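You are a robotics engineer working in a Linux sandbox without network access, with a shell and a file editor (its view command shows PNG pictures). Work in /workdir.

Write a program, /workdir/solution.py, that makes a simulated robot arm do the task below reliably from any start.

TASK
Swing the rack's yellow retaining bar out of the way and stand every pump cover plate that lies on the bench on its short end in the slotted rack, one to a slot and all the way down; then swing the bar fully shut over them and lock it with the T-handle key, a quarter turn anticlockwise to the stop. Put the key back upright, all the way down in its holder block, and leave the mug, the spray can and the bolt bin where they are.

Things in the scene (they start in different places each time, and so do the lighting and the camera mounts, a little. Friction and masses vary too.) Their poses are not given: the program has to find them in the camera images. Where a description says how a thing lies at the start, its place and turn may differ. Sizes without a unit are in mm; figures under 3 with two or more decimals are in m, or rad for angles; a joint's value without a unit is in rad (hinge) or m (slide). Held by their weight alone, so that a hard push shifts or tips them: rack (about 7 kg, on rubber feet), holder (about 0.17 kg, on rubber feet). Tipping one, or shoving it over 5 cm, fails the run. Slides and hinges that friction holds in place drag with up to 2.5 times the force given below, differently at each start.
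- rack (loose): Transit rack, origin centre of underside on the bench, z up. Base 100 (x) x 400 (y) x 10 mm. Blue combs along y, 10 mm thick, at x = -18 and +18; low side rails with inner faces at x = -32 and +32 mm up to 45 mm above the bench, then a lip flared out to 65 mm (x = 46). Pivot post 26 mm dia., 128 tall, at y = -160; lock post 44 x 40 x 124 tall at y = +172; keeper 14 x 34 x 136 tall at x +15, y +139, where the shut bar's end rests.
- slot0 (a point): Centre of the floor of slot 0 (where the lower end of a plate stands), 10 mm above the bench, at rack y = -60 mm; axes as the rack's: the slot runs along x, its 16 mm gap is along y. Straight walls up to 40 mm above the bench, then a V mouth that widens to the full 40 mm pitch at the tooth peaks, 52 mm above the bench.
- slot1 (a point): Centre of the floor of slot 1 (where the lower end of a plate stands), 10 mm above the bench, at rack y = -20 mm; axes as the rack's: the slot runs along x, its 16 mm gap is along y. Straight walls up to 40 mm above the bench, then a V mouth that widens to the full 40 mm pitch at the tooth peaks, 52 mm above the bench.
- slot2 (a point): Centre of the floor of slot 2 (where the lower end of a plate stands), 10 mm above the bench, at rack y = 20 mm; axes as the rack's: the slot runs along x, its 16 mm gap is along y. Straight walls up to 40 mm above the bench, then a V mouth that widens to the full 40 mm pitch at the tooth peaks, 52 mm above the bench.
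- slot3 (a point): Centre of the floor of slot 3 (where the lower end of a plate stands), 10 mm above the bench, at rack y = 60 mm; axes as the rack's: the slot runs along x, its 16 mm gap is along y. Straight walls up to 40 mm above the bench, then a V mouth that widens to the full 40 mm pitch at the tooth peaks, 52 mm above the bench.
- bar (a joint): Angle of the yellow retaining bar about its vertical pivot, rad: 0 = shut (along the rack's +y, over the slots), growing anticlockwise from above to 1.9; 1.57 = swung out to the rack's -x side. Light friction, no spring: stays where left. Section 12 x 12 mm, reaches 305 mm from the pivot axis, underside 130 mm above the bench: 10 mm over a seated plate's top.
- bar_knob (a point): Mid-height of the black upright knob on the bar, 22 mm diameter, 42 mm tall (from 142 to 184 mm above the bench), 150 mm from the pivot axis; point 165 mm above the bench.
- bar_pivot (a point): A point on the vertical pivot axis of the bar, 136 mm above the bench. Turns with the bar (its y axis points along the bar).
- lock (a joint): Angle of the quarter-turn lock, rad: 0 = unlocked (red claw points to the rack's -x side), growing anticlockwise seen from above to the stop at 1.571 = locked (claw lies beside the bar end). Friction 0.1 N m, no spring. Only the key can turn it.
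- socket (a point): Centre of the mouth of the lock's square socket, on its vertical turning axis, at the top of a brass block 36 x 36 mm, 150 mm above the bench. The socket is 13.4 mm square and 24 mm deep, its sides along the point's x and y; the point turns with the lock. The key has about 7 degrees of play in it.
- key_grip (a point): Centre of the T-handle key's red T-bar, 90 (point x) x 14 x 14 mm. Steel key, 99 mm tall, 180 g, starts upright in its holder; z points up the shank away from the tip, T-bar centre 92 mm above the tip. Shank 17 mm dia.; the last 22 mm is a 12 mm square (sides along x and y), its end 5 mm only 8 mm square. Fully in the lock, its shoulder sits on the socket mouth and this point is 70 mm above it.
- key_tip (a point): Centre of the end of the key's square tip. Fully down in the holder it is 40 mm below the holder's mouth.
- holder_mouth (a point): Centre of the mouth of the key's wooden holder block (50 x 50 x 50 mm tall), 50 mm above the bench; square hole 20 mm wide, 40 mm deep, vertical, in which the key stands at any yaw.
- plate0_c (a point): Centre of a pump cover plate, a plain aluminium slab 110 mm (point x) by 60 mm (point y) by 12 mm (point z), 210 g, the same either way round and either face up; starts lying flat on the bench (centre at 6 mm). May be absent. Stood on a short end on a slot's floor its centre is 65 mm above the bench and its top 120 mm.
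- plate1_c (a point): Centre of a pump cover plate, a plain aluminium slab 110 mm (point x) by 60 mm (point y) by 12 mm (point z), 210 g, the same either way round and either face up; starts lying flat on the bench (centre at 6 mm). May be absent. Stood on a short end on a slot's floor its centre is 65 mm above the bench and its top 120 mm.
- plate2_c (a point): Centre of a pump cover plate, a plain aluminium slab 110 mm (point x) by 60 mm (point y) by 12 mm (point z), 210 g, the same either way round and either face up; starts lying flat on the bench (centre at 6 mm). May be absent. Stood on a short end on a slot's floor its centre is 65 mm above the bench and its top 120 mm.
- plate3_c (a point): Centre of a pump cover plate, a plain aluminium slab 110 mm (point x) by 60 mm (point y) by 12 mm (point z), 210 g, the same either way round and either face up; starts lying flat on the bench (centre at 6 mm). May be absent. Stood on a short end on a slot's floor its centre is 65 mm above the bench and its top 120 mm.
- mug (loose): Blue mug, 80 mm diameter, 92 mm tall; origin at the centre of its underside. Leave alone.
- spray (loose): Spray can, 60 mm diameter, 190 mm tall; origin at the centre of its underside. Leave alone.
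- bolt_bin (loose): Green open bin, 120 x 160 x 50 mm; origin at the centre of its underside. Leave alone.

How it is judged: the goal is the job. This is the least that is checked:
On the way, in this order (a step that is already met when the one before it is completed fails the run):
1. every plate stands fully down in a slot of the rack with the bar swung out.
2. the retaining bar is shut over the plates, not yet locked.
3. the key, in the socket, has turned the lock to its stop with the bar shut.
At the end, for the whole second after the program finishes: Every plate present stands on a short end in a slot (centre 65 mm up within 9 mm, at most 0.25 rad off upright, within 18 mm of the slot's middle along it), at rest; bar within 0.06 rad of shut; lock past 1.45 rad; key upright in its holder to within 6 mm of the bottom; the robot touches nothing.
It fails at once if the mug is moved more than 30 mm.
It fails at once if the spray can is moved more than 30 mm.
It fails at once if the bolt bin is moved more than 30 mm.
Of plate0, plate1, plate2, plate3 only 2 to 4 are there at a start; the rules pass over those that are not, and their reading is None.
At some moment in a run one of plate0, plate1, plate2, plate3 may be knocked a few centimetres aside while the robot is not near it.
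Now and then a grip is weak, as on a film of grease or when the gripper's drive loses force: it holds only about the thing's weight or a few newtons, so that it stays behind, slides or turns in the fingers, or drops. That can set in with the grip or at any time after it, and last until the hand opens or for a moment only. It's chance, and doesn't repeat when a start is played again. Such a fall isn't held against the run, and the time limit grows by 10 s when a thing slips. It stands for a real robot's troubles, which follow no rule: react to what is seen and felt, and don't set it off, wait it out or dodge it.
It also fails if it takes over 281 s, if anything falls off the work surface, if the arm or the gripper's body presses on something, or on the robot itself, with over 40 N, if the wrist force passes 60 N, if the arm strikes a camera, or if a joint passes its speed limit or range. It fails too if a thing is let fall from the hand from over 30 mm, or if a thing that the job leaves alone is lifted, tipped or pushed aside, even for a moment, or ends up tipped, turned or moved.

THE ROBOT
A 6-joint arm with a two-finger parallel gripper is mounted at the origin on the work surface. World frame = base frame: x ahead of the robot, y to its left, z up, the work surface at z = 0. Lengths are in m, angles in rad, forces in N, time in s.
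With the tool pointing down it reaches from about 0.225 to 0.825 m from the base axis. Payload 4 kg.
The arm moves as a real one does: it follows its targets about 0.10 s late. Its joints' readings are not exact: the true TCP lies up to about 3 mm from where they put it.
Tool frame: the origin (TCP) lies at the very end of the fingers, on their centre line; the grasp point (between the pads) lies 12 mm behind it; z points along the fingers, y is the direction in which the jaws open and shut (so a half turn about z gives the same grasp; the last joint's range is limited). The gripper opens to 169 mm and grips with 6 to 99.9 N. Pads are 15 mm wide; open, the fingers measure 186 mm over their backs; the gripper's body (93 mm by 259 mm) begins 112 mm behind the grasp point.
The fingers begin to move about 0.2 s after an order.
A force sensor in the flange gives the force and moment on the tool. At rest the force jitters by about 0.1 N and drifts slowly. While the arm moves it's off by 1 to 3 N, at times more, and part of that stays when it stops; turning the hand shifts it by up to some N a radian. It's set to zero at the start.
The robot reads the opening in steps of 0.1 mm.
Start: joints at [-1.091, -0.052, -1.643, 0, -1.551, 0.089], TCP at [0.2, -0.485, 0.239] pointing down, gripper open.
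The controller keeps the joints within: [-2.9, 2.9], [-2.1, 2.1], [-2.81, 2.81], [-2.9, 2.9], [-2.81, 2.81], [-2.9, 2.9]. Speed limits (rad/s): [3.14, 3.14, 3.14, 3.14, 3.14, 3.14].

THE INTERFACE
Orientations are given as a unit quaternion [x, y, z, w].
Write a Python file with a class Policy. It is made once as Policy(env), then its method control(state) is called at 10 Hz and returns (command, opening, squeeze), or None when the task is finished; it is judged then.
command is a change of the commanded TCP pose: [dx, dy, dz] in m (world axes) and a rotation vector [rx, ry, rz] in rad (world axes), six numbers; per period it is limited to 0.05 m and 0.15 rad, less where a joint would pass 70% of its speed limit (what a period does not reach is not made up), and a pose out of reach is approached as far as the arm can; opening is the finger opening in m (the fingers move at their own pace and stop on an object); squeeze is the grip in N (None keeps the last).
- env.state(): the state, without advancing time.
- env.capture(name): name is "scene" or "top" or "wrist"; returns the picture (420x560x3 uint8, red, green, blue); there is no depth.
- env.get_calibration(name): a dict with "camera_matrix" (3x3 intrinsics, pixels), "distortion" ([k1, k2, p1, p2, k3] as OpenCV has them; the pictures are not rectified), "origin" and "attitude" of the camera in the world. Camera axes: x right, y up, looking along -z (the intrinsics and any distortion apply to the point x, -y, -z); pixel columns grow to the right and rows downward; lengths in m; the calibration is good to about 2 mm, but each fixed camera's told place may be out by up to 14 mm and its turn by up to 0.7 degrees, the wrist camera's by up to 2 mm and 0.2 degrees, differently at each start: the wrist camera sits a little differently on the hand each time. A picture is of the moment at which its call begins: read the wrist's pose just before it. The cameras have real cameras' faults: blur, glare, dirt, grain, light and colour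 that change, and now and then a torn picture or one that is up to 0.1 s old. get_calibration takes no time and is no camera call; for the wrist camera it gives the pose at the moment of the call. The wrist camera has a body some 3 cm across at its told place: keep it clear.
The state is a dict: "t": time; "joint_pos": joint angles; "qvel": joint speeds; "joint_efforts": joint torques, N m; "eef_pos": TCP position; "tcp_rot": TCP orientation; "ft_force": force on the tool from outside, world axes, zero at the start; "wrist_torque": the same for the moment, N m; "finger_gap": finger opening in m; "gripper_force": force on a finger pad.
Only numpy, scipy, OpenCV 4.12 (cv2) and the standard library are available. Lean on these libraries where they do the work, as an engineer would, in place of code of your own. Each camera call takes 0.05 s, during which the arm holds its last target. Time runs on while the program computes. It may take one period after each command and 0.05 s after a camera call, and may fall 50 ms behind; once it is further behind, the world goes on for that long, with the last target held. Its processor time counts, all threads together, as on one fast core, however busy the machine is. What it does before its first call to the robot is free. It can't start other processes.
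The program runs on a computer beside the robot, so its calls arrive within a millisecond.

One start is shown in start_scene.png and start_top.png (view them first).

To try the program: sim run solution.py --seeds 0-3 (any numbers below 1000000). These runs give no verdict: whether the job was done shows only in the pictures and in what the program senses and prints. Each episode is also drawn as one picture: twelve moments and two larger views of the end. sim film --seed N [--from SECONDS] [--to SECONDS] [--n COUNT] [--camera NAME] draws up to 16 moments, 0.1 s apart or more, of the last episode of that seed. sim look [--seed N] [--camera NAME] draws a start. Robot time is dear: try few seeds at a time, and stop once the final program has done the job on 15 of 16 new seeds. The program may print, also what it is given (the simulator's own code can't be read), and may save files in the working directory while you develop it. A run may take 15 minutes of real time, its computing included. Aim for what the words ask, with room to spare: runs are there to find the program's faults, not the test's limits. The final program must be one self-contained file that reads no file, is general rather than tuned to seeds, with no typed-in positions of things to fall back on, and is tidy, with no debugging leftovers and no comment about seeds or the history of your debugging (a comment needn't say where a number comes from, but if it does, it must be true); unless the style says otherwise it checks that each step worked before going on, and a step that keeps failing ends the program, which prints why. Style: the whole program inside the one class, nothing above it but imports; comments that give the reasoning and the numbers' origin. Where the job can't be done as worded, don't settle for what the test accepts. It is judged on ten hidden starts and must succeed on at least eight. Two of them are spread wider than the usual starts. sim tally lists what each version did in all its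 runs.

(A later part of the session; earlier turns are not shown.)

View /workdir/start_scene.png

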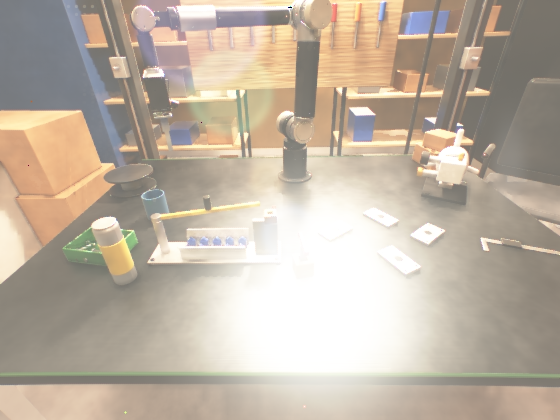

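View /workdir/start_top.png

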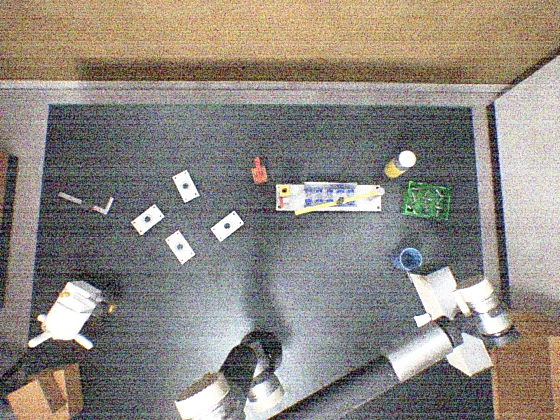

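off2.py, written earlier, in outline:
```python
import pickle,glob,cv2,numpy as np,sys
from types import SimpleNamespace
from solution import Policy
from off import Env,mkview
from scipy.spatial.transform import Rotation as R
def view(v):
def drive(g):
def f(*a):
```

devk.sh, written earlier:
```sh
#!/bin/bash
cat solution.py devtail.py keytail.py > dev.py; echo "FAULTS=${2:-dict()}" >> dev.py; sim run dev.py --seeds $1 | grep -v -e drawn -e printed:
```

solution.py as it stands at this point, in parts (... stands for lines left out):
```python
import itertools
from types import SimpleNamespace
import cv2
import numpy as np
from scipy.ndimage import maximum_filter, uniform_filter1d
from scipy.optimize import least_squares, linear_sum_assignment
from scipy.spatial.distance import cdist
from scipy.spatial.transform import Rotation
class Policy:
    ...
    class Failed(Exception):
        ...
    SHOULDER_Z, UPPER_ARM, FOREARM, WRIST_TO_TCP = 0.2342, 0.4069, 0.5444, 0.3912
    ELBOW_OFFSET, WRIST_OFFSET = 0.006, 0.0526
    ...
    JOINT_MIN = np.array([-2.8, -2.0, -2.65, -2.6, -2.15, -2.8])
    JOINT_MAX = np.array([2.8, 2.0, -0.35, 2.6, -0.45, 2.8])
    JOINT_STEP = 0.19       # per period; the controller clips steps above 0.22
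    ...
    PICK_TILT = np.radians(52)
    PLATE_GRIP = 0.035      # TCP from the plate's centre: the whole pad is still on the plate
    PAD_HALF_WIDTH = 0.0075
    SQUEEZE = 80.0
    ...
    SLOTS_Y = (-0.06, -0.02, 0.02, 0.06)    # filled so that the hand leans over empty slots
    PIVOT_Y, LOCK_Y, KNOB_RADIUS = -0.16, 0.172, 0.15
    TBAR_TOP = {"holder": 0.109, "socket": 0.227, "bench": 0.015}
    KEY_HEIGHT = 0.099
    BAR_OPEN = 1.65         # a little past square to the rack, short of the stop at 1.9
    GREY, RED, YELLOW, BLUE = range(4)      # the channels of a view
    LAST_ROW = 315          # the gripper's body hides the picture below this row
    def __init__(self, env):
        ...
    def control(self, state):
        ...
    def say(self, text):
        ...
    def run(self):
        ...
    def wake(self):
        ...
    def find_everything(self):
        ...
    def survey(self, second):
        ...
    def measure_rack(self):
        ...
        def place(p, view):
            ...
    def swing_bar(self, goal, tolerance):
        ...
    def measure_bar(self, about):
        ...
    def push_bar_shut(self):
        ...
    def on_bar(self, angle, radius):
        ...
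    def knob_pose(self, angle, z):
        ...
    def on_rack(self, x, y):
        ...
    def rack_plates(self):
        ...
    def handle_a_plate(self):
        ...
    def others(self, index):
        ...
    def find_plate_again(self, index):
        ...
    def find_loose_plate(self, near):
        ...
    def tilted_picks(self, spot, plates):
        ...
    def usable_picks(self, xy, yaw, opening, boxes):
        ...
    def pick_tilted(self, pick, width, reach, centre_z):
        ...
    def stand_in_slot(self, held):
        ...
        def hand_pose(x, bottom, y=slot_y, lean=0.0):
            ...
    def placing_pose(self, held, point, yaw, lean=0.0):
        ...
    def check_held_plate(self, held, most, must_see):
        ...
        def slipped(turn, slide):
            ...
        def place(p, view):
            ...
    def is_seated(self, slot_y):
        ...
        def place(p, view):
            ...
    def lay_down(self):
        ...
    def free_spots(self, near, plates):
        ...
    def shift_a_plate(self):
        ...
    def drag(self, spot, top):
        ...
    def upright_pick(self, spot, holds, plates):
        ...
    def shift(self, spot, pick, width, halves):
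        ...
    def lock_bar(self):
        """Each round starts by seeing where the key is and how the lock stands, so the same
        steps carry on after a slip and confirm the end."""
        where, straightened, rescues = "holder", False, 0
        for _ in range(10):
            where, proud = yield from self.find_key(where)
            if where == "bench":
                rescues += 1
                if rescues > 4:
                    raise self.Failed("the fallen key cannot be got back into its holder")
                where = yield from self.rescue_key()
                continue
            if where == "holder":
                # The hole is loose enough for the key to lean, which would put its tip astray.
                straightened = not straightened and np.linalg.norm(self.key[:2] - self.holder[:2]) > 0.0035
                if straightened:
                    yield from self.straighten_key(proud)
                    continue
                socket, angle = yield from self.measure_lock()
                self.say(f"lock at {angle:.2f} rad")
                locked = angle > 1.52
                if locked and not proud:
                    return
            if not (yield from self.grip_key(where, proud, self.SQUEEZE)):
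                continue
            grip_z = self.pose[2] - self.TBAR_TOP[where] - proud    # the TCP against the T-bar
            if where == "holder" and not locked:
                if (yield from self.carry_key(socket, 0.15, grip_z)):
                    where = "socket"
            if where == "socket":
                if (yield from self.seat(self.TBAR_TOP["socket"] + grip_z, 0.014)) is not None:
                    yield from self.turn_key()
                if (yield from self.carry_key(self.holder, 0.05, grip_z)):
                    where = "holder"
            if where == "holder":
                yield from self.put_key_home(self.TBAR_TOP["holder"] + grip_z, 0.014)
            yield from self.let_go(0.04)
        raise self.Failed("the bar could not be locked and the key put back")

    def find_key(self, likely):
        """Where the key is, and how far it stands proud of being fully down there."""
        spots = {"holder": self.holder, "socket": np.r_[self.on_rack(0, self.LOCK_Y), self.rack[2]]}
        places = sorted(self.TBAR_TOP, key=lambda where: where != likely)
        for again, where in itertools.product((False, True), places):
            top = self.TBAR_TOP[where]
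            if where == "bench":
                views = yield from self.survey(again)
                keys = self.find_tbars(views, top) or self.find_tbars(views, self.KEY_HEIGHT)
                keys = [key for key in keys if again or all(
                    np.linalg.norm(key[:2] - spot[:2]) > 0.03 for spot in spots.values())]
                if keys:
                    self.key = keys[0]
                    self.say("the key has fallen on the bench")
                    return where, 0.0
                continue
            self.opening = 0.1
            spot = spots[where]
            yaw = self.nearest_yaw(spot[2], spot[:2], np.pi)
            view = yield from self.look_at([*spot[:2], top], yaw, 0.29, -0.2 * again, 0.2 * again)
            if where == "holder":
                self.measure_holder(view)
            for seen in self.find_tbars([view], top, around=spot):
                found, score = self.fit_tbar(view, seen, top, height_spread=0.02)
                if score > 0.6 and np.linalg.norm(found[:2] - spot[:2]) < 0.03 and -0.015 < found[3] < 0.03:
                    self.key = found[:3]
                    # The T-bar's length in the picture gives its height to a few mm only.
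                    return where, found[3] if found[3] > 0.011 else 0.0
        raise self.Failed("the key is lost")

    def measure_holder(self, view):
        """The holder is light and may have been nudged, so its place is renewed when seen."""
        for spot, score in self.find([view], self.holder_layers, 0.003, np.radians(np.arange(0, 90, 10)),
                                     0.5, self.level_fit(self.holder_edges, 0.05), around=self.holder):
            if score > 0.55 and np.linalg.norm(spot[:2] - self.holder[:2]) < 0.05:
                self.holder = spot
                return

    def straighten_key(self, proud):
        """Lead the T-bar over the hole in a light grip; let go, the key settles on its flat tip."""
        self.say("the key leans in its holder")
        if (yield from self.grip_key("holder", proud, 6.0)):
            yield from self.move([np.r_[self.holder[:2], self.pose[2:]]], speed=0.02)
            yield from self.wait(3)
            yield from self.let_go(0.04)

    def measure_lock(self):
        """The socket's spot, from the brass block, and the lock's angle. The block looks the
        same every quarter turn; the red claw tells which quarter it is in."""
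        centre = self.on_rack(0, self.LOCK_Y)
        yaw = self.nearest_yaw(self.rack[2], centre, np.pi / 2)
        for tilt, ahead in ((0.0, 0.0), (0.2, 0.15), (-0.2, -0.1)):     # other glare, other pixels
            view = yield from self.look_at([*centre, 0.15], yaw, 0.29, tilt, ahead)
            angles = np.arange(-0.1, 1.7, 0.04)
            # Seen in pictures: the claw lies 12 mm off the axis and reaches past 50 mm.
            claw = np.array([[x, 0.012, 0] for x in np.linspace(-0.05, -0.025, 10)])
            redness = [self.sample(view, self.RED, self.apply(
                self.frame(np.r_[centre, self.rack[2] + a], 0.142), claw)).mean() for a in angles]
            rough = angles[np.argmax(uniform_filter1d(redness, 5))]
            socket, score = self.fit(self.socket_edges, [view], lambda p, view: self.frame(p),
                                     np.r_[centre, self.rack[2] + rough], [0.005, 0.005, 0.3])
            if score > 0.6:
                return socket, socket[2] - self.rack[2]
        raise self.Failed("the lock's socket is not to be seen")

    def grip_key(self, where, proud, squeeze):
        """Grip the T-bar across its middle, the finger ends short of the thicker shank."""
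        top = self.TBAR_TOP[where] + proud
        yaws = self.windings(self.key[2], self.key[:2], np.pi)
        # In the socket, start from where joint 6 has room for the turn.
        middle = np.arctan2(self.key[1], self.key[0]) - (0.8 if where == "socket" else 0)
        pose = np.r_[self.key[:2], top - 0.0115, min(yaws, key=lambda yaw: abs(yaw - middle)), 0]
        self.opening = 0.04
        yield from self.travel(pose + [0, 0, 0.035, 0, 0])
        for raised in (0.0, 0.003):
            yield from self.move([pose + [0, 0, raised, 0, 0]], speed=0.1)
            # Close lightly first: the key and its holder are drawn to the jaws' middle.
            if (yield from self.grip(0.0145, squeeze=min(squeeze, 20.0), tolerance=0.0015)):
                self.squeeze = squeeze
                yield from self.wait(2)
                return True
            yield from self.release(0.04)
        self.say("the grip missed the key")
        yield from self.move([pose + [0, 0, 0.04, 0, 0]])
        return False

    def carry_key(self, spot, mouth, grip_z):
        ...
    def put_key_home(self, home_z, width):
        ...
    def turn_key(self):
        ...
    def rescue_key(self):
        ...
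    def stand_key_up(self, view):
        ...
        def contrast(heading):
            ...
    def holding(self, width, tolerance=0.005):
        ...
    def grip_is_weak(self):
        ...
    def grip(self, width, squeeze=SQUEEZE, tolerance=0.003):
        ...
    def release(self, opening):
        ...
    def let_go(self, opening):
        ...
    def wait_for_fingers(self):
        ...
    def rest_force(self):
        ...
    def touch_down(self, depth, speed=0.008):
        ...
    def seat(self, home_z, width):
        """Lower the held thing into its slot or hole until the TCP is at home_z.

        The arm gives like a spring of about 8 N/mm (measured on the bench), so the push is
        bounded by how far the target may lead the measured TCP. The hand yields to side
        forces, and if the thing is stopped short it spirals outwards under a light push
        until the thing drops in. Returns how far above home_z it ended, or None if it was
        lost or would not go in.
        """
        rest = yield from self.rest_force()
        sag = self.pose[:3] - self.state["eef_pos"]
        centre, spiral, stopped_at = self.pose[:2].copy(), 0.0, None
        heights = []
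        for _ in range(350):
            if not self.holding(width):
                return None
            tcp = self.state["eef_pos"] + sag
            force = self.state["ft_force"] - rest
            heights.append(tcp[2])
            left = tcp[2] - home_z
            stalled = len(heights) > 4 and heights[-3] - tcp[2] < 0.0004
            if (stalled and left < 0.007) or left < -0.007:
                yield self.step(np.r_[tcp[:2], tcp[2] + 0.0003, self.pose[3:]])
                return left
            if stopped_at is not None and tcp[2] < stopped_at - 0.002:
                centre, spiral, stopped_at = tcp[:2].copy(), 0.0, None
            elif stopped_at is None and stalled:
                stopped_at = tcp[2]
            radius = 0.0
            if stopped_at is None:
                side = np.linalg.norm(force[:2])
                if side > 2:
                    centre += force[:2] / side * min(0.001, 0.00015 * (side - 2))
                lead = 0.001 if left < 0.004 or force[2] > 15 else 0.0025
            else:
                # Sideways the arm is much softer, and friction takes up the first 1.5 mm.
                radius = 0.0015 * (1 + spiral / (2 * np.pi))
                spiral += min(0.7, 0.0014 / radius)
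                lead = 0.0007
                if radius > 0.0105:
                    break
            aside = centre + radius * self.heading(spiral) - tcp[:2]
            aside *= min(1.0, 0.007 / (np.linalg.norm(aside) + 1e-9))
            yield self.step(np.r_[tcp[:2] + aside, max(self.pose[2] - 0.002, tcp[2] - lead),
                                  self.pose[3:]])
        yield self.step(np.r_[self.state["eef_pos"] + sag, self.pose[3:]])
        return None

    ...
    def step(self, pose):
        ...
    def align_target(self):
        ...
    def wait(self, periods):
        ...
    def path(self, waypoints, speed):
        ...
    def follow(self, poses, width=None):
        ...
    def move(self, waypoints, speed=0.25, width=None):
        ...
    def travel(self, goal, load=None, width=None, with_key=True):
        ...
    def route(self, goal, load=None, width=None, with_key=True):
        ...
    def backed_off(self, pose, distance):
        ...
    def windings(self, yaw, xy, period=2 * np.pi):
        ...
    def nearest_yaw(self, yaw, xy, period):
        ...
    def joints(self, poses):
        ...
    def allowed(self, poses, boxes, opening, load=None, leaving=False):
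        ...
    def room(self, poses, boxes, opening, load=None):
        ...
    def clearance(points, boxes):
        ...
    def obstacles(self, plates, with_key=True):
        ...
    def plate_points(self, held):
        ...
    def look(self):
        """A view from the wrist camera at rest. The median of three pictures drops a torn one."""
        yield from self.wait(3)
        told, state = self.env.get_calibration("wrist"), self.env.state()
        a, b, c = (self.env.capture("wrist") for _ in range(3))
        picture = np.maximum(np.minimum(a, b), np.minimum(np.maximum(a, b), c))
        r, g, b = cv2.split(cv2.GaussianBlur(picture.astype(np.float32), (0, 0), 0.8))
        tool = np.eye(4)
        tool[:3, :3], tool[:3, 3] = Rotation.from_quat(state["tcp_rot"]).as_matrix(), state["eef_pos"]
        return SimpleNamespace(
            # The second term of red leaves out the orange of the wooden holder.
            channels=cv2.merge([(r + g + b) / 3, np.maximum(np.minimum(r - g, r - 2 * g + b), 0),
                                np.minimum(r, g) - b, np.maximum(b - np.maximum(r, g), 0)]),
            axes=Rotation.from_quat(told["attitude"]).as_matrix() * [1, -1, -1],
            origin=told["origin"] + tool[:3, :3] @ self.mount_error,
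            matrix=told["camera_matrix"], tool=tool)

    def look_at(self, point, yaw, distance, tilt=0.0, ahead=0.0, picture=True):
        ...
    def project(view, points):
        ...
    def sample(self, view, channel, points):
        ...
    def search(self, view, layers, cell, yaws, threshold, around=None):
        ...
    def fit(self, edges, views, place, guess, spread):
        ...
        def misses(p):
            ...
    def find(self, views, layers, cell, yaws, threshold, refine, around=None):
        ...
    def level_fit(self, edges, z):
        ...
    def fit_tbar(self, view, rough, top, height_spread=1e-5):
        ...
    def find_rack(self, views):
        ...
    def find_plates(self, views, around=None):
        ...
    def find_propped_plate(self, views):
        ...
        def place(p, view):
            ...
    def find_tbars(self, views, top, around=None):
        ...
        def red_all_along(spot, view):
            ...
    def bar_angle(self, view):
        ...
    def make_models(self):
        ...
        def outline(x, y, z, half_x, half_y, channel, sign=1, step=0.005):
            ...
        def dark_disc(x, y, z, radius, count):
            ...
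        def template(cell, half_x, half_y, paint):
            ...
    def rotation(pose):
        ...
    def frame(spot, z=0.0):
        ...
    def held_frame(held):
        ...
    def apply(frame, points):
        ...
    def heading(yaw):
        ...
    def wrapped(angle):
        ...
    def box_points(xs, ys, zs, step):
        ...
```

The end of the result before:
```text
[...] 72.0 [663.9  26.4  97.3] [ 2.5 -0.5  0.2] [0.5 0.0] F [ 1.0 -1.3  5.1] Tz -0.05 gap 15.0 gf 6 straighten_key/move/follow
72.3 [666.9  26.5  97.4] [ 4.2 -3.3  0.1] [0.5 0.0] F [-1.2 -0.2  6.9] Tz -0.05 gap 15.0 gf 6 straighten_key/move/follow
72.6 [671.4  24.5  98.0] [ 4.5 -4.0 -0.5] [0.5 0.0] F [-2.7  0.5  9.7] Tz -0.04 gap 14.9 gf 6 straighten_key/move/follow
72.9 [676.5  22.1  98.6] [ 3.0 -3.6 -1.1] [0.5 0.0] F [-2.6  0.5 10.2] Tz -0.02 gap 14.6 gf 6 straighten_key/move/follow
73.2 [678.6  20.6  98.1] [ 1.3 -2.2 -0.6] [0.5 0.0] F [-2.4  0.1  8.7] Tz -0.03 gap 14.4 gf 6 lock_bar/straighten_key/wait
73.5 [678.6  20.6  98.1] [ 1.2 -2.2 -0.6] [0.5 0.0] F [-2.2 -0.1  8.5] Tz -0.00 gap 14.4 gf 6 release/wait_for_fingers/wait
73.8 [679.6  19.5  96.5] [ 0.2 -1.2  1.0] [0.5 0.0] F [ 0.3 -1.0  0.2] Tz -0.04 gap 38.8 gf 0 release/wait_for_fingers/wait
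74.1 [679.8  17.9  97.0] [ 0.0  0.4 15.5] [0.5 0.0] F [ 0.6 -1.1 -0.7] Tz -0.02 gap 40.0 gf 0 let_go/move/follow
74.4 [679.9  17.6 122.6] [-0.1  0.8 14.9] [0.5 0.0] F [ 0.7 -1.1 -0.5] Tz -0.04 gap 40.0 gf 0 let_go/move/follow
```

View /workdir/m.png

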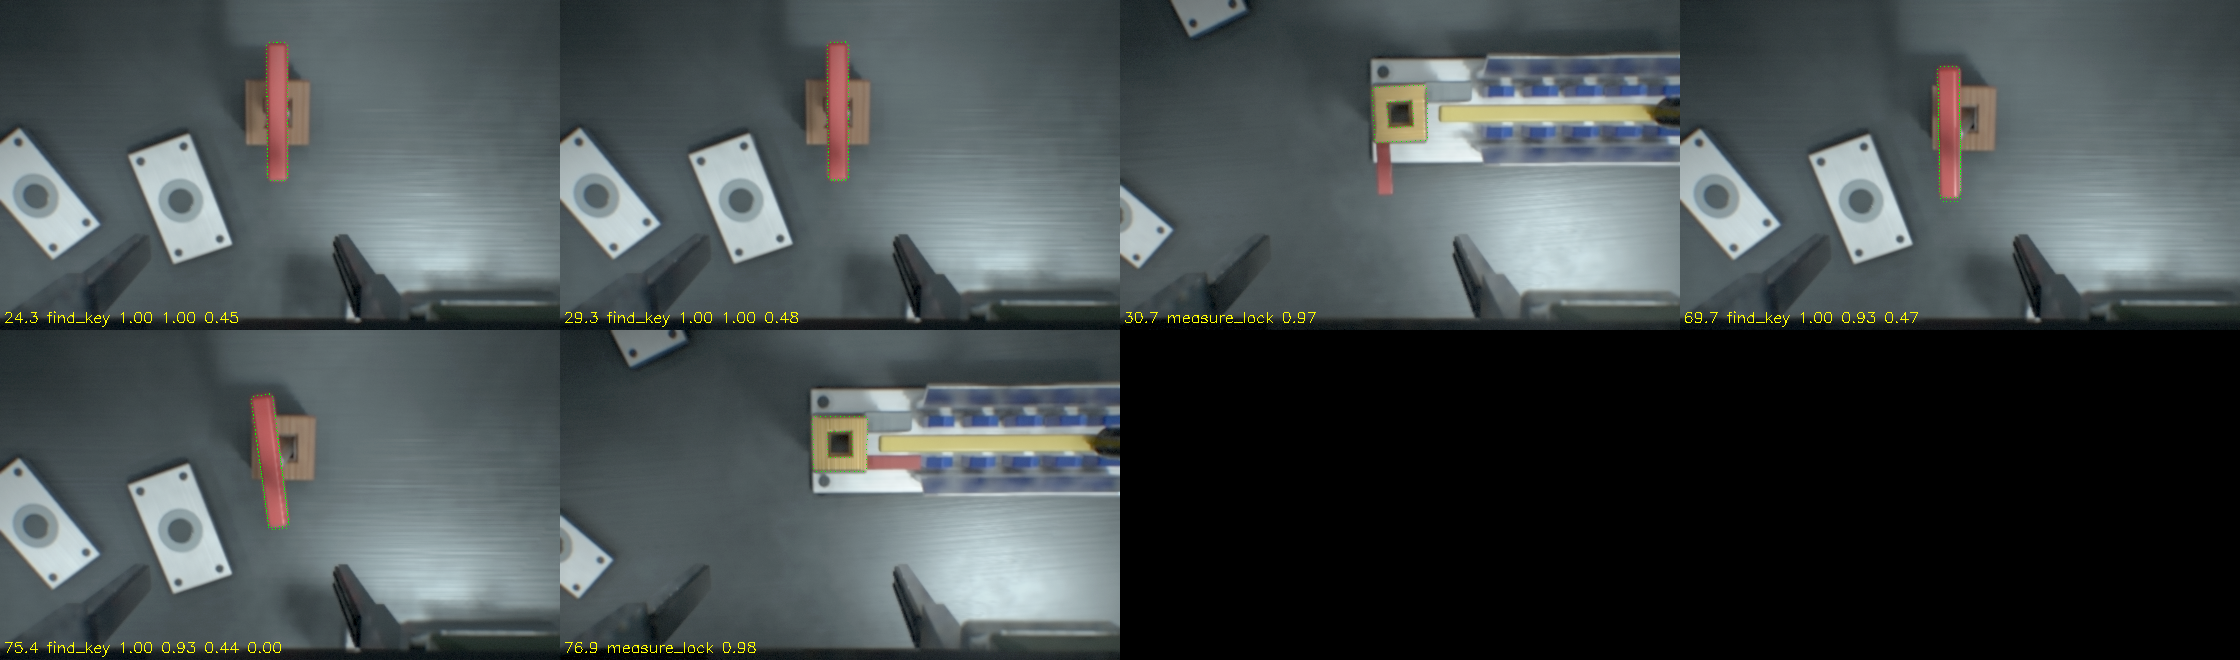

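```bash
cd /workdir && cat off.py | head -30; cat > offh.py <<'E'
from off2 import *
np.set_printoptions(precision=1,suppress=True,linewidth=190,floatmode='fixed')
tiles=[]
for fn in sorted(glob.glob('d/r_*')):
    L,V,F,rack,me=pickle.load(open(fn,'rb'));P.rack=rack
    for i,v in enumerate(V):
        w_=[n for n in v['who'].split('/') if n not in('look','wait','look_at')]
        if w_[-1]!='find_key' or v['origin'][2]>0.45: continue
        w=view(v)
        ray=w.axes[:,2]; c=w.origin-ray*(w.origin[2]-.109)/ray[2]
        keys=P.find_tbars([w],.109,around=c)
        r,g,b=cv2.split(cv2.GaussianBlur(v['im'].astype(np.float32),(0,0),.8))
        out=[]
        for ch in (np.minimum(r,g)-b,r-b,(r+g)/2-b):
            w.channels[...,2]=ch
            f=P.find([w],P.holder_layers,.003,np.radians(np.arange(0,90,10)),.5,P.level_fit(P.holder_edges,.05),around=c)
            out.append('%.2f %s'%(f[0][1],(f[0][0][:2]-(keys[0][:2] if keys else c[:2]))*1e3) if f else '-')
        print(fn,round(v['t']),len(keys),out)
E
python3 offh.py
```

```text
import pickle,glob,os,cv2,numpy as np,time
from scipy.spatial.transform import Rotation as R
from solution import Policy
np.set_printoptions(precision=4,suppress=True,linewidth=170)
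cv2.setNumThreads(1)
class Env:
    def get_calibration(s,n): return s.c
    def state(s): return s.st
    def capture(s,n): return s.im
def mkview(P,c,st,im):
    P.env.c,P.env.st,P.env.im=c,st,im
    P.wait=lambda n: iter(())
    g=P.look()
    try: next(g)
    except StopIteration as e: return e.value
if __name__=='__main__':
    P=Policy(Env())
    log,_=pickle.load(open('d/p_341632.pkl','rb'))
    for l in log[5::50]:
        st=l[0];x=R.from_quat(st['tcp_rot']).apply([1,0,0]);pose=np.r_[st['eef_pos'],np.arctan2(x[1],x[0]),np.arcsin(x[2])]
        print(P.joints(pose[None])[0]-st['joint_pos'])
    for f in sorted(glob.glob('d/s_*'),key=os.path.getmtime):
        l,p=pickle.load(open(f,'rb')); vs=[mkview(P,*x[1:]) for x in p[4:10:2]]
        t=time.process_time()
        r=P.find(vs,P.rack_layers,0.005,np.radians(np.arange(-90,91,5)),.35,P.rack_edges,0.);t1=time.process_time()
        print(f,'rack',[(round(s,2),x) for s,x in r[:3]],round(t1-t,2))
        r=P.find(vs,P.plate_layers,0.004,np.radians(np.arange(0,180,12)),.5,P.plate_edges,0.006);t2=time.process_time()
        print('  plates',[(float(round(s,2)),x[:2].round(2).tolist()) for s,x in r],round(t2-t1,2))
        r=P.find(vs,[(1,.105,P.tbar_template)],0.003,np.radians(np.arange(0,180,10)),.55,P.tbar_edges,0.109)
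        print('  key',[(float(round(s,2)),x) for s,x in r],round(time.process_time()-t2,2))
d/r_341632.pkl 101 1 ['0.88 [-0.0 -0.4]', '-', '0.88 [ 0.2 -0.3]']
d/r_341632.pkl 127 1 ['0.88 [ 1.1 -0.2]', '-', '0.83 [1.2 0.2]']
d/r_344932.pkl 100 1 ['0.86 [-0.0 -0.5]', '-', '0.86 [ 0.2 -0.3]']
d/r_344932.pkl 126 1 ['0.88 [-0.5 -0.3]', '-', '0.88 [-0.2  0.1]']
d/r_348385.pkl 157 1 ['0.88 [0.0 0.1]', '0.89 [ 0.1 -0.1]', '0.89 [0.1 0.0]']
d/r_348385.pkl 182 1 ['0.95 [-145.9   39.2]', '0.89 [-0.5  0.3]', '0.88 [-0.5  0.3]']
d/r_355241.pkl 112 1 ['0.88 [ 0.0 -0.0]', '0.88 [0.5 0.1]', '0.89 [ 0.2 -0.0]']
d/r_355241.pkl 119 1 ['0.88 [-1.1 -0.3]', '0.84 [-0.7  0.1]', '0.88 [-1.1 -0.1]']
d/r_355241.pkl 128 0 ['1.00 [65.8 -0.5]', '0.69 [65.7 -0.1]', '0.95 [66.1 -0.3]']
d/r_355241.pkl 137 0 ['0.75 [ 6.9 -1.5]', '0.55 [19.6  0.7]', '0.61 [19.5  0.2]']
d/r_355241.pkl 153 0 ['1.00 [63.7  3.5]', '0.67 [64.5  4.0]', '0.89 [63.6  3.7]']
d/r_355241.pkl 170 0 ['1.00 [62.9  3.5]', '0.78 [62.8  3.9]', '0.89 [62.9  3.9]']
d/r_355241.pkl 186 0 ['1.00 [63.0  4.0]', '0.77 [63.2  4.2]', '0.91 [62.9  4.2]']
d/r_355241.pkl 203 0 ['1.00 [62.7  3.1]', '0.81 [62.8  3.7]', '0.86 [62.9  3.5]']
d/r_355739.pkl 107 1 ['0.84 [ 0.2 -0.4]', '-', '0.88 [ 0.3 -0.5]']
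d/r_355739.pkl 116 1 ['0.84 [-0.2  0.6]', '-', '0.78 [-0.1  1.0]']
d/r_355739.pkl 140 1 ['0.84 [-0.4 -6.0]', '-', '0.84 [-0.5 -5.9]']
d/r_355739.pkl 147 1 ['0.86 [0.3 0.6]', '-', '0.83 [0.6 1.2]']
d/r_357595.pkl 85 1 ['0.84 [-0.4  0.3]', '0.81 [0.2 0.2]', '0.86 [-0.4  0.1]']
d/r_357595.pkl 94 1 ['0.92 [-39.2   4.8]', '0.94 [-39.3   5.0]', '0.94 [-39.3   4.9]']
d/r_357595.pkl 114 1 ['0.88 [ 0.1 -1.3]', '-', '0.88 [ 0.1 -1.2]']
d/r_357595.pkl 141 1 ['0.88 [-1.0 -0.3]', '-', '0.88 [-1.1 -0.2]']
d/r_360074.pkl 153 1 ['0.88 [ 0.2 -0.3]', '0.89 [ 0.4 -0.3]', '0.88 [ 0.3 -0.4]']
d/r_360074.pkl 178 1 ['0.88 [-0.3  0.3]', '0.91 [-0.1  0.2]', '0.89 [-0.2  0.3]']
d/r_360642.pkl 24 1 ['0.56 [-0.4 -1.6]', '-', '0.88 [0.4 0.2]']
d/r_360642.pkl 29 1 ['0.50 [ 0.3 -1.6]', '-', '0.89 [0.5 0.2]']
d/r_360642.pkl 70 1 ['0.47 [10.5 -8.5]', '0.78 [ 10.9 -10.5]', '0.84 [ 10.7 -10.2]']
d/r_360642.pkl 75 1 ['0.50 [10.0 -7.4]', '0.80 [10.2 -9.6]', '0.84 [10.0 -9.4]']
d/r_361216.pkl 133 1 ['0.88 [ 0.5 -0.6]', '0.89 [ 0.7 -0.5]', '0.88 [ 0.6 -0.5]']
d/r_361216.pkl 142 0 ['1.00 [60.9 17.1]', '1.00 [61.1 17.1]', '1.00 [61.0 17.2]']
d/r_361216.pkl 180 1 ['0.88 [0.9 0.3]', '0.88 [1.2 0.4]', '0.88 [1.0 0.3]']
d/r_361216.pkl 206 1 ['0.88 [-0.1 -0.0]', '0.88 [ 0.2 -0.1]', '0.88 [-0.0  0.1]']
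d/r_368655.pkl 154 1 ['0.81 [-156.9   41.3]', '0.84 [-157.3   42.3]', '0.84 [0.6 0.1]']
d/r_368655.pkl 179 1 ['0.77 [1.8 5.0]', '0.75 [-156.4   47.2]', '0.84 [2.0 5.0]']
d/r_369032.pkl 125 1 ['0.88 [ 0.2 -0.0]', '0.86 [0.5 0.1]', '0.86 [0.4 0.0]']
d/r_369032.pkl 149 1 ['0.89 [-0.7  0.4]', '0.88 [-0.6  0.3]', '0.88 [-0.6  0.4]']
d/r_377382.pkl 78 1 ['0.84 [-0.6 -0.2]', '-', '0.86 [-0.4 -0.1]']
d/r_377382.pkl 103 1 ['0.88 [ 0.2 -0.0]', '-', '0.88 [0.4 0.4]']
d/r_378367.pkl 104 1 ['0.86 [-0.1  0.1]', '-', '0.88 [0.1 0.1]']
d/r_378367.pkl 129 1 ['0.88 [-0.8 -0.3]', '-', '0.84 [-0.8 -0.4]']
d/r_379368.pkl 138 1 ['0.83 [0.2 0.1]', '0.91 [0.2 0.1]', '0.92 [0.2 0.1]']
d/r_379368.pkl 163 1 ['0.84 [-0.5  0.0]', '0.88 [-0.3  0.1]', '0.88 [-0.4  0.1]']
```

```bash
cd /workdir && cat > offy.py <<'E'
from off2 import *
np.set_printoptions(precision=3,suppress=True,linewidth=190)
from scipy.ndimage import uniform_filter1d
def both(v):
    r,g,b=cv2.split(cv2.GaussianBlur(v['im'].astype(np.float32),(0,0),.8))
    ws=[]
    for ch in (np.minimum(r,g)-b,(r+g)/2-b):
        w=view(v); w.channels[...,2]=ch; ws.append(w)
    return ws
for fn in sorted(glob.glob('d/r_*')):
    L,V,F,rack,me=pickle.load(open(fn,'rb'));P.rack=rack
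    sv=[both(v) for v in V[:7]]
    rk=[P.find([s[k] for s in sv],P.rack_layers,.005,np.radians(np.arange(-90,91,5)),.35,P.level_fit(P.rack_edges,0.))[0] for k in (0,1)]
    print(fn,'rack',[(np.round((r[0]-rack)*1e3,1),round(r[1],2)) for r in rk])
    bars=[];locks=[]
    for i,v in enumerate(V):
        w_=[n for n in v['who'].split('/') if n not in('look','wait','look_at')]
        if w_[-1]=='measure_bar' or i==7: bars.append([None if (a:=P.bar_angle(w)) is None else round(float(a),3) for w in both(v)])
        if w_[-1]=='measure_lock':
            g=[f for f in F if f[0]==i][0][4]
            rs=[P.fit(P.socket_edges,[w],lambda p,view:P.frame(p),g,[.005,.005,.3]) for w in both(v)]
            locks.append('%.2f %.2f %s'%(rs[0][1],rs[1][1],np.round((rs[1][0]-rs[0][0])*1e3,1)))
    print('   ',bars,locks)
E
python3 offy.py
```

```text
d/r_341632.pkl rack [(array([-1. ,  2.7,  0.9]), np.float64(0.93)), (array([-1. ,  2.7,  0.9]), np.float64(0.93))]
    [[None, None]] ['1.00 1.00 [ 0.1  0.  -3.5]', '1.00 1.00 [ 0.1  0.  -5.7]']
d/r_344932.pkl rack [(array([0.8, 0.7, 0.4]), np.float64(0.95)), (array([0.8, 0.7, 0.4]), np.float64(0.95))]
    [[None, None]] ['1.00 1.00 [0.2 0.  0.2]', '1.00 1.00 [0.1 0.1 6.7]']
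d/r_348385.pkl rack [(array([-1.6, -0.8,  0.3]), np.float64(0.93)), (array([-1.6, -0.8,  0.3]), np.float64(0.93))]
    [[None, None]] ['0.98 0.97 [ 0.1  0.  -3. ]', '1.00 1.00 [ -0.   -0.1 -11.5]']
d/r_355241.pkl rack [(array([ 0.2, -2.2,  0. ]), np.float64(0.82)), (array([ 0.2, -2.2,  0. ]), np.float64(0.82))]
    [[0.07, 0.07], [1.65, 1.65], [0.01, 0.01]] ['0.94 0.94 [0.  0.  2.1]', '0.94 0.94 [0.1 0.  3.6]']
d/r_355739.pkl rack [(array([ 1.7, -0.7,  0.8]), np.float64(0.94)), (array([ 1.7, -0.7,  0.8]), np.float64(0.94))]
    [[None, None]] ['1.00 1.00 [ 0.1  0.  -0.7]', '1.00 1.00 [0.1 0.  3.7]', '1.00 1.00 [ 0.   0.  -4.7]']
d/r_357595.pkl rack [(array([-1.6,  2.5, -0.9]), np.float64(0.84)), (array([-1.6,  2.5, -0.9]), np.float64(0.84))]
    [[None, None]] ['1.00 1.00 [ 0.1 -0.1 -9.3]', '1.00 1.00 [ 0.1 -0.1 -9.9]', '1.00 1.00 [ 0.  -0.1  4. ]']
d/r_360074.pkl rack [(array([-1.5, -1.2,  0. ]), np.float64(0.87)), (array([-1.5, -1.2,  0. ]), np.float64(0.87))]
    [[None, None]] ['0.98 0.97 [0.1 0.  4.6]', '0.94 0.94 [ 0.1  0.  -1.8]']
d/r_360642.pkl rack [(array([-0.6, -3.2,  0.3]), np.float64(0.87)), (array([-0.6, -3.2,  0.3]), np.float64(0.87))]
    [[0.09, 0.09], [0.005, 0.005]] ['0.97 1.00 [0.2 0.2 8.1]', '0.98 1.00 [ 0.3  0.1 -3.8]']
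d/r_361216.pkl rack [(array([ 0.2, -0.6, -1.5]), np.float64(0.81)), (array([ 0.2, -0.6, -1.5]), np.float64(0.81))]
    [[None, None]] ['1.00 0.98 [0.1 0.  7.9]', '1.00 0.98 [ 0.1  0.1 -6.3]', '1.00 0.98 [ 0.  -0.  -0.1]']
d/r_368655.pkl rack [(array([-2.3, -0.1, -0. ]), np.float64(0.9)), (array([-2.3, -0.1, -0. ]), np.float64(0.9))]
    [[None, None]] ['0.98 0.92 [0.2 0.4 7.3]', '0.92 1.00 [-0.2  0.1  6.1]']
d/r_369032.pkl rack [(array([-1.8,  0.3,  0.8]), np.float64(0.85)), (array([-1.8,  0.3,  0.8]), np.float64(0.85))]
    [[None, None]] ['0.98 0.98 [0.1 0.  2.6]', '0.98 1.00 [ 0.3 -0.  -1.3]']
d/r_377382.pkl rack [(array([ 1.1, -0.3,  0.4]), np.float64(0.91)), (array([ 1.1, -0.3,  0.4]), np.float64(0.91))]
    [[None, None]] ['1.00 1.00 [ 0.2 -0.   1.6]', '1.00 1.00 [ 0.1 -0.  -7. ]']
d/r_378367.pkl rack [(array([-1.5,  1. ,  0.3]), np.float64(0.93)), (array([-1.5,  1. ,  0.3]), np.float64(0.93))]
    [[0.1, 0.1]] ['0.97 1.00 [  0.1   0.1 -10.3]', '1.00 1.00 [  0.1   0.1 -11.5]']
d/r_379368.pkl rack [(array([-1.4, -0.3,  1.5]), np.float64(0.9)), (array([-1.4, -0.3,  1.5]), np.float64(0.9))]
    [[None, None]] ['0.92 0.94 [ 0.  -0.1 -8.4]', '0.91 0.83 [ 0.4 -0.   2.8]']
```

```bash
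cd /workdir && cp solution.py solution_v12.py && python3 - <<'E'
exec(open('ed.py').read())
rep('''            # The second term of red leaves out the orange of the wooden holder.
''','''            # The second term of red leaves out the orange of the wooden holder; yellow takes it in.
''')
rep('np.minimum(r, g) - b, np.maximum(b','(r + g) / 2 - b, np.maximum(b')
rep('''        where, straightened, rescues = "holder", False, 0
        for _ in range(10):''','''        where, leans, rescues = "holder", 0, 0
        for _ in range(14):''')
between('''                # The hole is loose enough''','''                socket, angle = yield''','''                # Upright in the loose hole the key is 2 mm off centre at most; it can also lean
                # against the walls, which would put its tip astray.
                leaning = np.linalg.norm(self.key[:2] - self.holder[:2]) > 0.004
                leans = leans + 1 if leaning else 0
                if 0 < leans < 3:
                    yield from self.straighten_key(proud)
                    continue
''')
rep('''                if locked and not proud:
''','''                if locked and not proud and not leaning:
''')
rep('''            if where == "holder":
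                self.measure_holder(view)
''','''            holder_unseen = where == "holder" and not self.measure_holder(view)
''')
rep('''                    self.key = found[:3]
                    # The T-bar's''','''                    self.key = found[:3]
                    if holder_unseen and np.linalg.norm(found[:2] - spot[:2]) < 0.007:
                        self.holder = np.r_[found[:2], spot[2]]     # the key marks its place
                    # The T-bar's''')
rep('''                self.holder = spot
                return
''','''                self.holder = spot
                return True
        return False
''')
between('''    def straighten_key''','''    def measure_lock''','''    def straighten_key(self, proud):
        """Grip lightly in line with the leaning key, ease its tip off the floor while leading it
        over the hole, and set it down again."""
        self.say("the key leans in its holder")
        # It leans about the lower part of the hole, some 70 mm below the T-bar's top.
        lean = np.clip((self.key[:2] - self.holder[:2]) / 0.07, -0.22, 0.22)
        if (yield from self.grip_key("holder", proud, 6.0, lean)):
            home_z = self.pose[2] - proud
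            yield from self.move([np.r_[self.holder[:2], self.pose[2] + 0.006, self.pose[3], 0]], speed=0.02)
            self.squeeze = self.SQUEEZE
            yield from self.put_key_home(home_z, 0.014)
            yield from self.let_go(0.04)

''')
rep('''    def grip_key(self, where, proud, squeeze):
        """Grip the T-bar across its middle, the finger ends short of the thicker shank."""''','''    def grip_key(self, where, proud, squeeze, lean=(0, 0)):
        """Grip the T-bar across its middle, the finger ends short of the thicker shank. `lean` is
        how far the key leans towards x and y."""''')
rep('''        pose = np.r_[self.key[:2], top - 0.0115, min(yaws, key=lambda yaw: abs(yaw - middle)), 0]
''','''        yaw = min(yaws, key=lambda yaw: abs(yaw - middle))
        pose = self.backed_off(np.r_[self.key[:2], top, yaw, -self.heading(yaw) @ lean], -0.0115)
''')
rep('''            aside *= min(1.0, 0.007 / (np.linalg.norm(aside) + 1e-9))
''','''            # The joints' friction can swallow several mm of lead, so the limit goes by the force felt.
            most = max(0.006, 0.014 - 0.001 * side)
            aside *= min(1.0, most / (np.linalg.norm(aside) + 1e-9))
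''')
rep('''            radius = 0.0
            if stopped_at is None:
                side = np.linalg.norm(force[:2])
''','''            radius, side = 0.0, np.linalg.norm(force[:2])
            if stopped_at is None:
''')
save()
E
diff solution_v12.py solution.py; cat ed.py
```

```text
592,593c592,593
<         where, straightened, rescues = "holder", False, 0
<         for _ in range(10):
---
>         where, leans, rescues = "holder", 0, 0
>         for _ in range(14):
602,604c602,606
<                 # The hole is loose enough for the key to lean, which would put its tip astray.
<                 straightened = not straightened and np.linalg.norm(self.key[:2] - self.holder[:2]) > 0.0035
<                 if straightened:
---
>                 # Upright in the loose hole the key is 2 mm off centre at most; it can also lean
>                 # against the walls, which would put its tip astray.
>                 leaning = np.linalg.norm(self.key[:2] - self.holder[:2]) > 0.004
>                 leans = leans + 1 if leaning else 0
>                 if 0 < leans < 3:
610c612
<                 if locked and not proud:
---
>                 if locked and not proud and not leaning:
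648,649c650
<             if where == "holder":
<                 self.measure_holder(view)
---
>             holder_unseen = where == "holder" and not self.measure_holder(view)
653a655,656
>                     if holder_unseen and np.linalg.norm(found[:2] - spot[:2]) < 0.007:
>                         self.holder = np.r_[found[:2], spot[2]]     # the key marks its place
664c667,668
<                 return
---
>                 return True
>         return False
667c671,672
<         """Lead the T-bar over the hole in a light grip; let go, the key settles on its flat tip."""
---
>         """Grip lightly in line with the leaning key, ease its tip off the floor while leading it
>         over the hole, and set it down again."""
669,671c674,680
<         if (yield from self.grip_key("holder", proud, 6.0)):
<             yield from self.move([np.r_[self.holder[:2], self.pose[2:]]], speed=0.02)
<             yield from self.wait(3)
---
>         # It leans about the lower part of the hole, some 70 mm below the T-bar's top.
>         lean = np.clip((self.key[:2] - self.holder[:2]) / 0.07, -0.22, 0.22)
>         if (yield from self.grip_key("holder", proud, 6.0, lean)):
>             home_z = self.pose[2] - proud
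>             yield from self.move([np.r_[self.holder[:2], self.pose[2] + 0.006, self.pose[3], 0]], speed=0.02)
>             self.squeeze = self.SQUEEZE
>             yield from self.put_key_home(home_z, 0.014)
693,694c702,704
<     def grip_key(self, where, proud, squeeze):
<         """Grip the T-bar across its middle, the finger ends short of the thicker shank."""
---
>     def grip_key(self, where, proud, squeeze, lean=(0, 0)):
>         """Grip the T-bar across its middle, the finger ends short of the thicker shank. `lean` is
>         how far the key leans towards x and y."""
699c709,710
<         pose = np.r_[self.key[:2], top - 0.0115, min(yaws, key=lambda yaw: abs(yaw - middle)), 0]
---
>         yaw = min(yaws, key=lambda yaw: abs(yaw - middle))
>         pose = self.backed_off(np.r_[self.key[:2], top, yaw, -self.heading(yaw) @ lean], -0.0115)
908c919
<             radius = 0.0
---
>             radius, side = 0.0, np.linalg.norm(force[:2])
910d920
<                 side = np.linalg.norm(force[:2])
922c932,934
<             aside *= min(1.0, 0.007 / (np.linalg.norm(aside) + 1e-9))
---
>             # The joints' friction can swallow several mm of lead, so the limit goes by the force felt.
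>             most = max(0.006, 0.014 - 0.001 * side)
>             aside *= min(1.0, most / (np.linalg.norm(aside) + 1e-9))
1099c1111
<             # The second term of red leaves out the orange of the wooden holder.
---
>             # The second term of red leaves out the orange of the wooden holder; yellow takes it in.
1101c1113
<                                 np.minimum(r, g) - b, np.maximum(b - np.maximum(r, g), 0)]),
---
>                                 (r + g) / 2 - b, np.maximum(b - np.maximum(r, g), 0)]),
s=open('solution.py').read()
def rep(a,b):
    global s
    assert s.count(a)==1,(s.count(a),a); s=s.replace(a,b)
def between(a,b,new):
    global s
    assert s.count(a)==1,(s.count(a),a)
    i=s.index(a);j=s.index(b,i+1); s=s[:i]+new+s[j:]
def save(): open('solution.py','w').write(s)
```

```bash
cd /workdir && python3 - <<'E'
exec(open('ed.py').read())
rep('''                if locked and not proud and not leaning:
                    return
''','''                if locked and not proud:
                    if leaning:
                        raise self.Failed("the key keeps leaning in its holder")
                    return
''')
save()
E
cat > keytail.py <<'E'
def _run(s):
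    s.wake()
    yield from s.find_everything()
    yield from s.swing_bar(0.0, tolerance=0.03)
    def rep():
        w,p=yield from s.find_key("holder"); s.say(f"{w} proud {p:.4f} off {((s.key-s.holder)[:2]*1e3).round(1)} holder {(s.holder[:2]*1e3).round(1)}"); return p
    yield from rep()
    # spiral from a wrong place
    yield from s.grip_key("holder",0,80.); z=s.pose[2]
    yield from s.move([s.pose+[0,0,.025,0,0]],speed=.1)
    yield from s.move([s.pose+[.002,-.003,0,0,0]],speed=.1)
    left=yield from s.seat(z,.014); s.say(f"seat left {left}")
    # make it lean: tip to a corner, then let go with the T-bar pushed the other way
    for d in ([.003,-.003],[-.003,-.003]):
        d=np.array(d)
        yield from s.move([np.r_[s.holder[:2],z+.021,s.pose[3:]]],speed=.1)
        yield from s.move([np.r_[s.holder[:2]+1.3*d,z+.021,s.pose[3:]]],speed=.05)
        yield from s.wait(3)
        yield from s.let_go(.04)
        for k in range(2):
            p=yield from rep()
            if np.linalg.norm(s.key[:2]-s.holder[:2])>.004: yield from s.straighten_key(p)
            else: break
        yield from s.grip_key("holder",p,80.)
    yield from s.let_go(.04)
    yield from s.lock_bar()
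Policy.run=_run
E
./devk.sh 109
```

```text
seed 109: ran (129.81 s, 1.61 s of it while the program computed)
  peaks (forces smoothed over 0.04 s; joint_speed as a share of its limit): {'wrist_N': 15.81, 'joint_speed': 0.43}
      15.9 s  rack at [ 0.44  -0.245 -0.073], key at [0.68  0.018 0.004], 4 plates
      22.2 s  bar at 0.005 rad
      24.2 s  holder proud 0.0000 off [-0.4 -0.3] holder [678.1  22. ]
      45.0 s  seat left None
      48.3 s  holder proud 0.0000 off [-7.7  9.6] holder [675.7  20.4]
      48.3 s  the key leans in its holder
      54.8 s  holder proud 0.0000 off [0.7 6.1] holder [675.7  20.5]
      54.8 s  the key leans in its holder
      65.1 s  holder proud 0.0000 off [9.2 9.9] holder [673.9  13.4]
      65.1 s  the key leans in its holder
      71.2 s  holder proud 0.0000 off [6.8 6.8] holder [673.9  11.4]
      71.2 s  the key leans in its holder
      80.2 s  the key leans in its holder
      87.3 s  the key leans in its holder
      94.7 s  lock at 0.05 rad
     120.4 s  the key leans in its holder
     128.4 s  lock at 1.58 rad
     128.4 s  done
    log 360642 mount [-0.0004 -0.0028 -0.0008]
1 run
```

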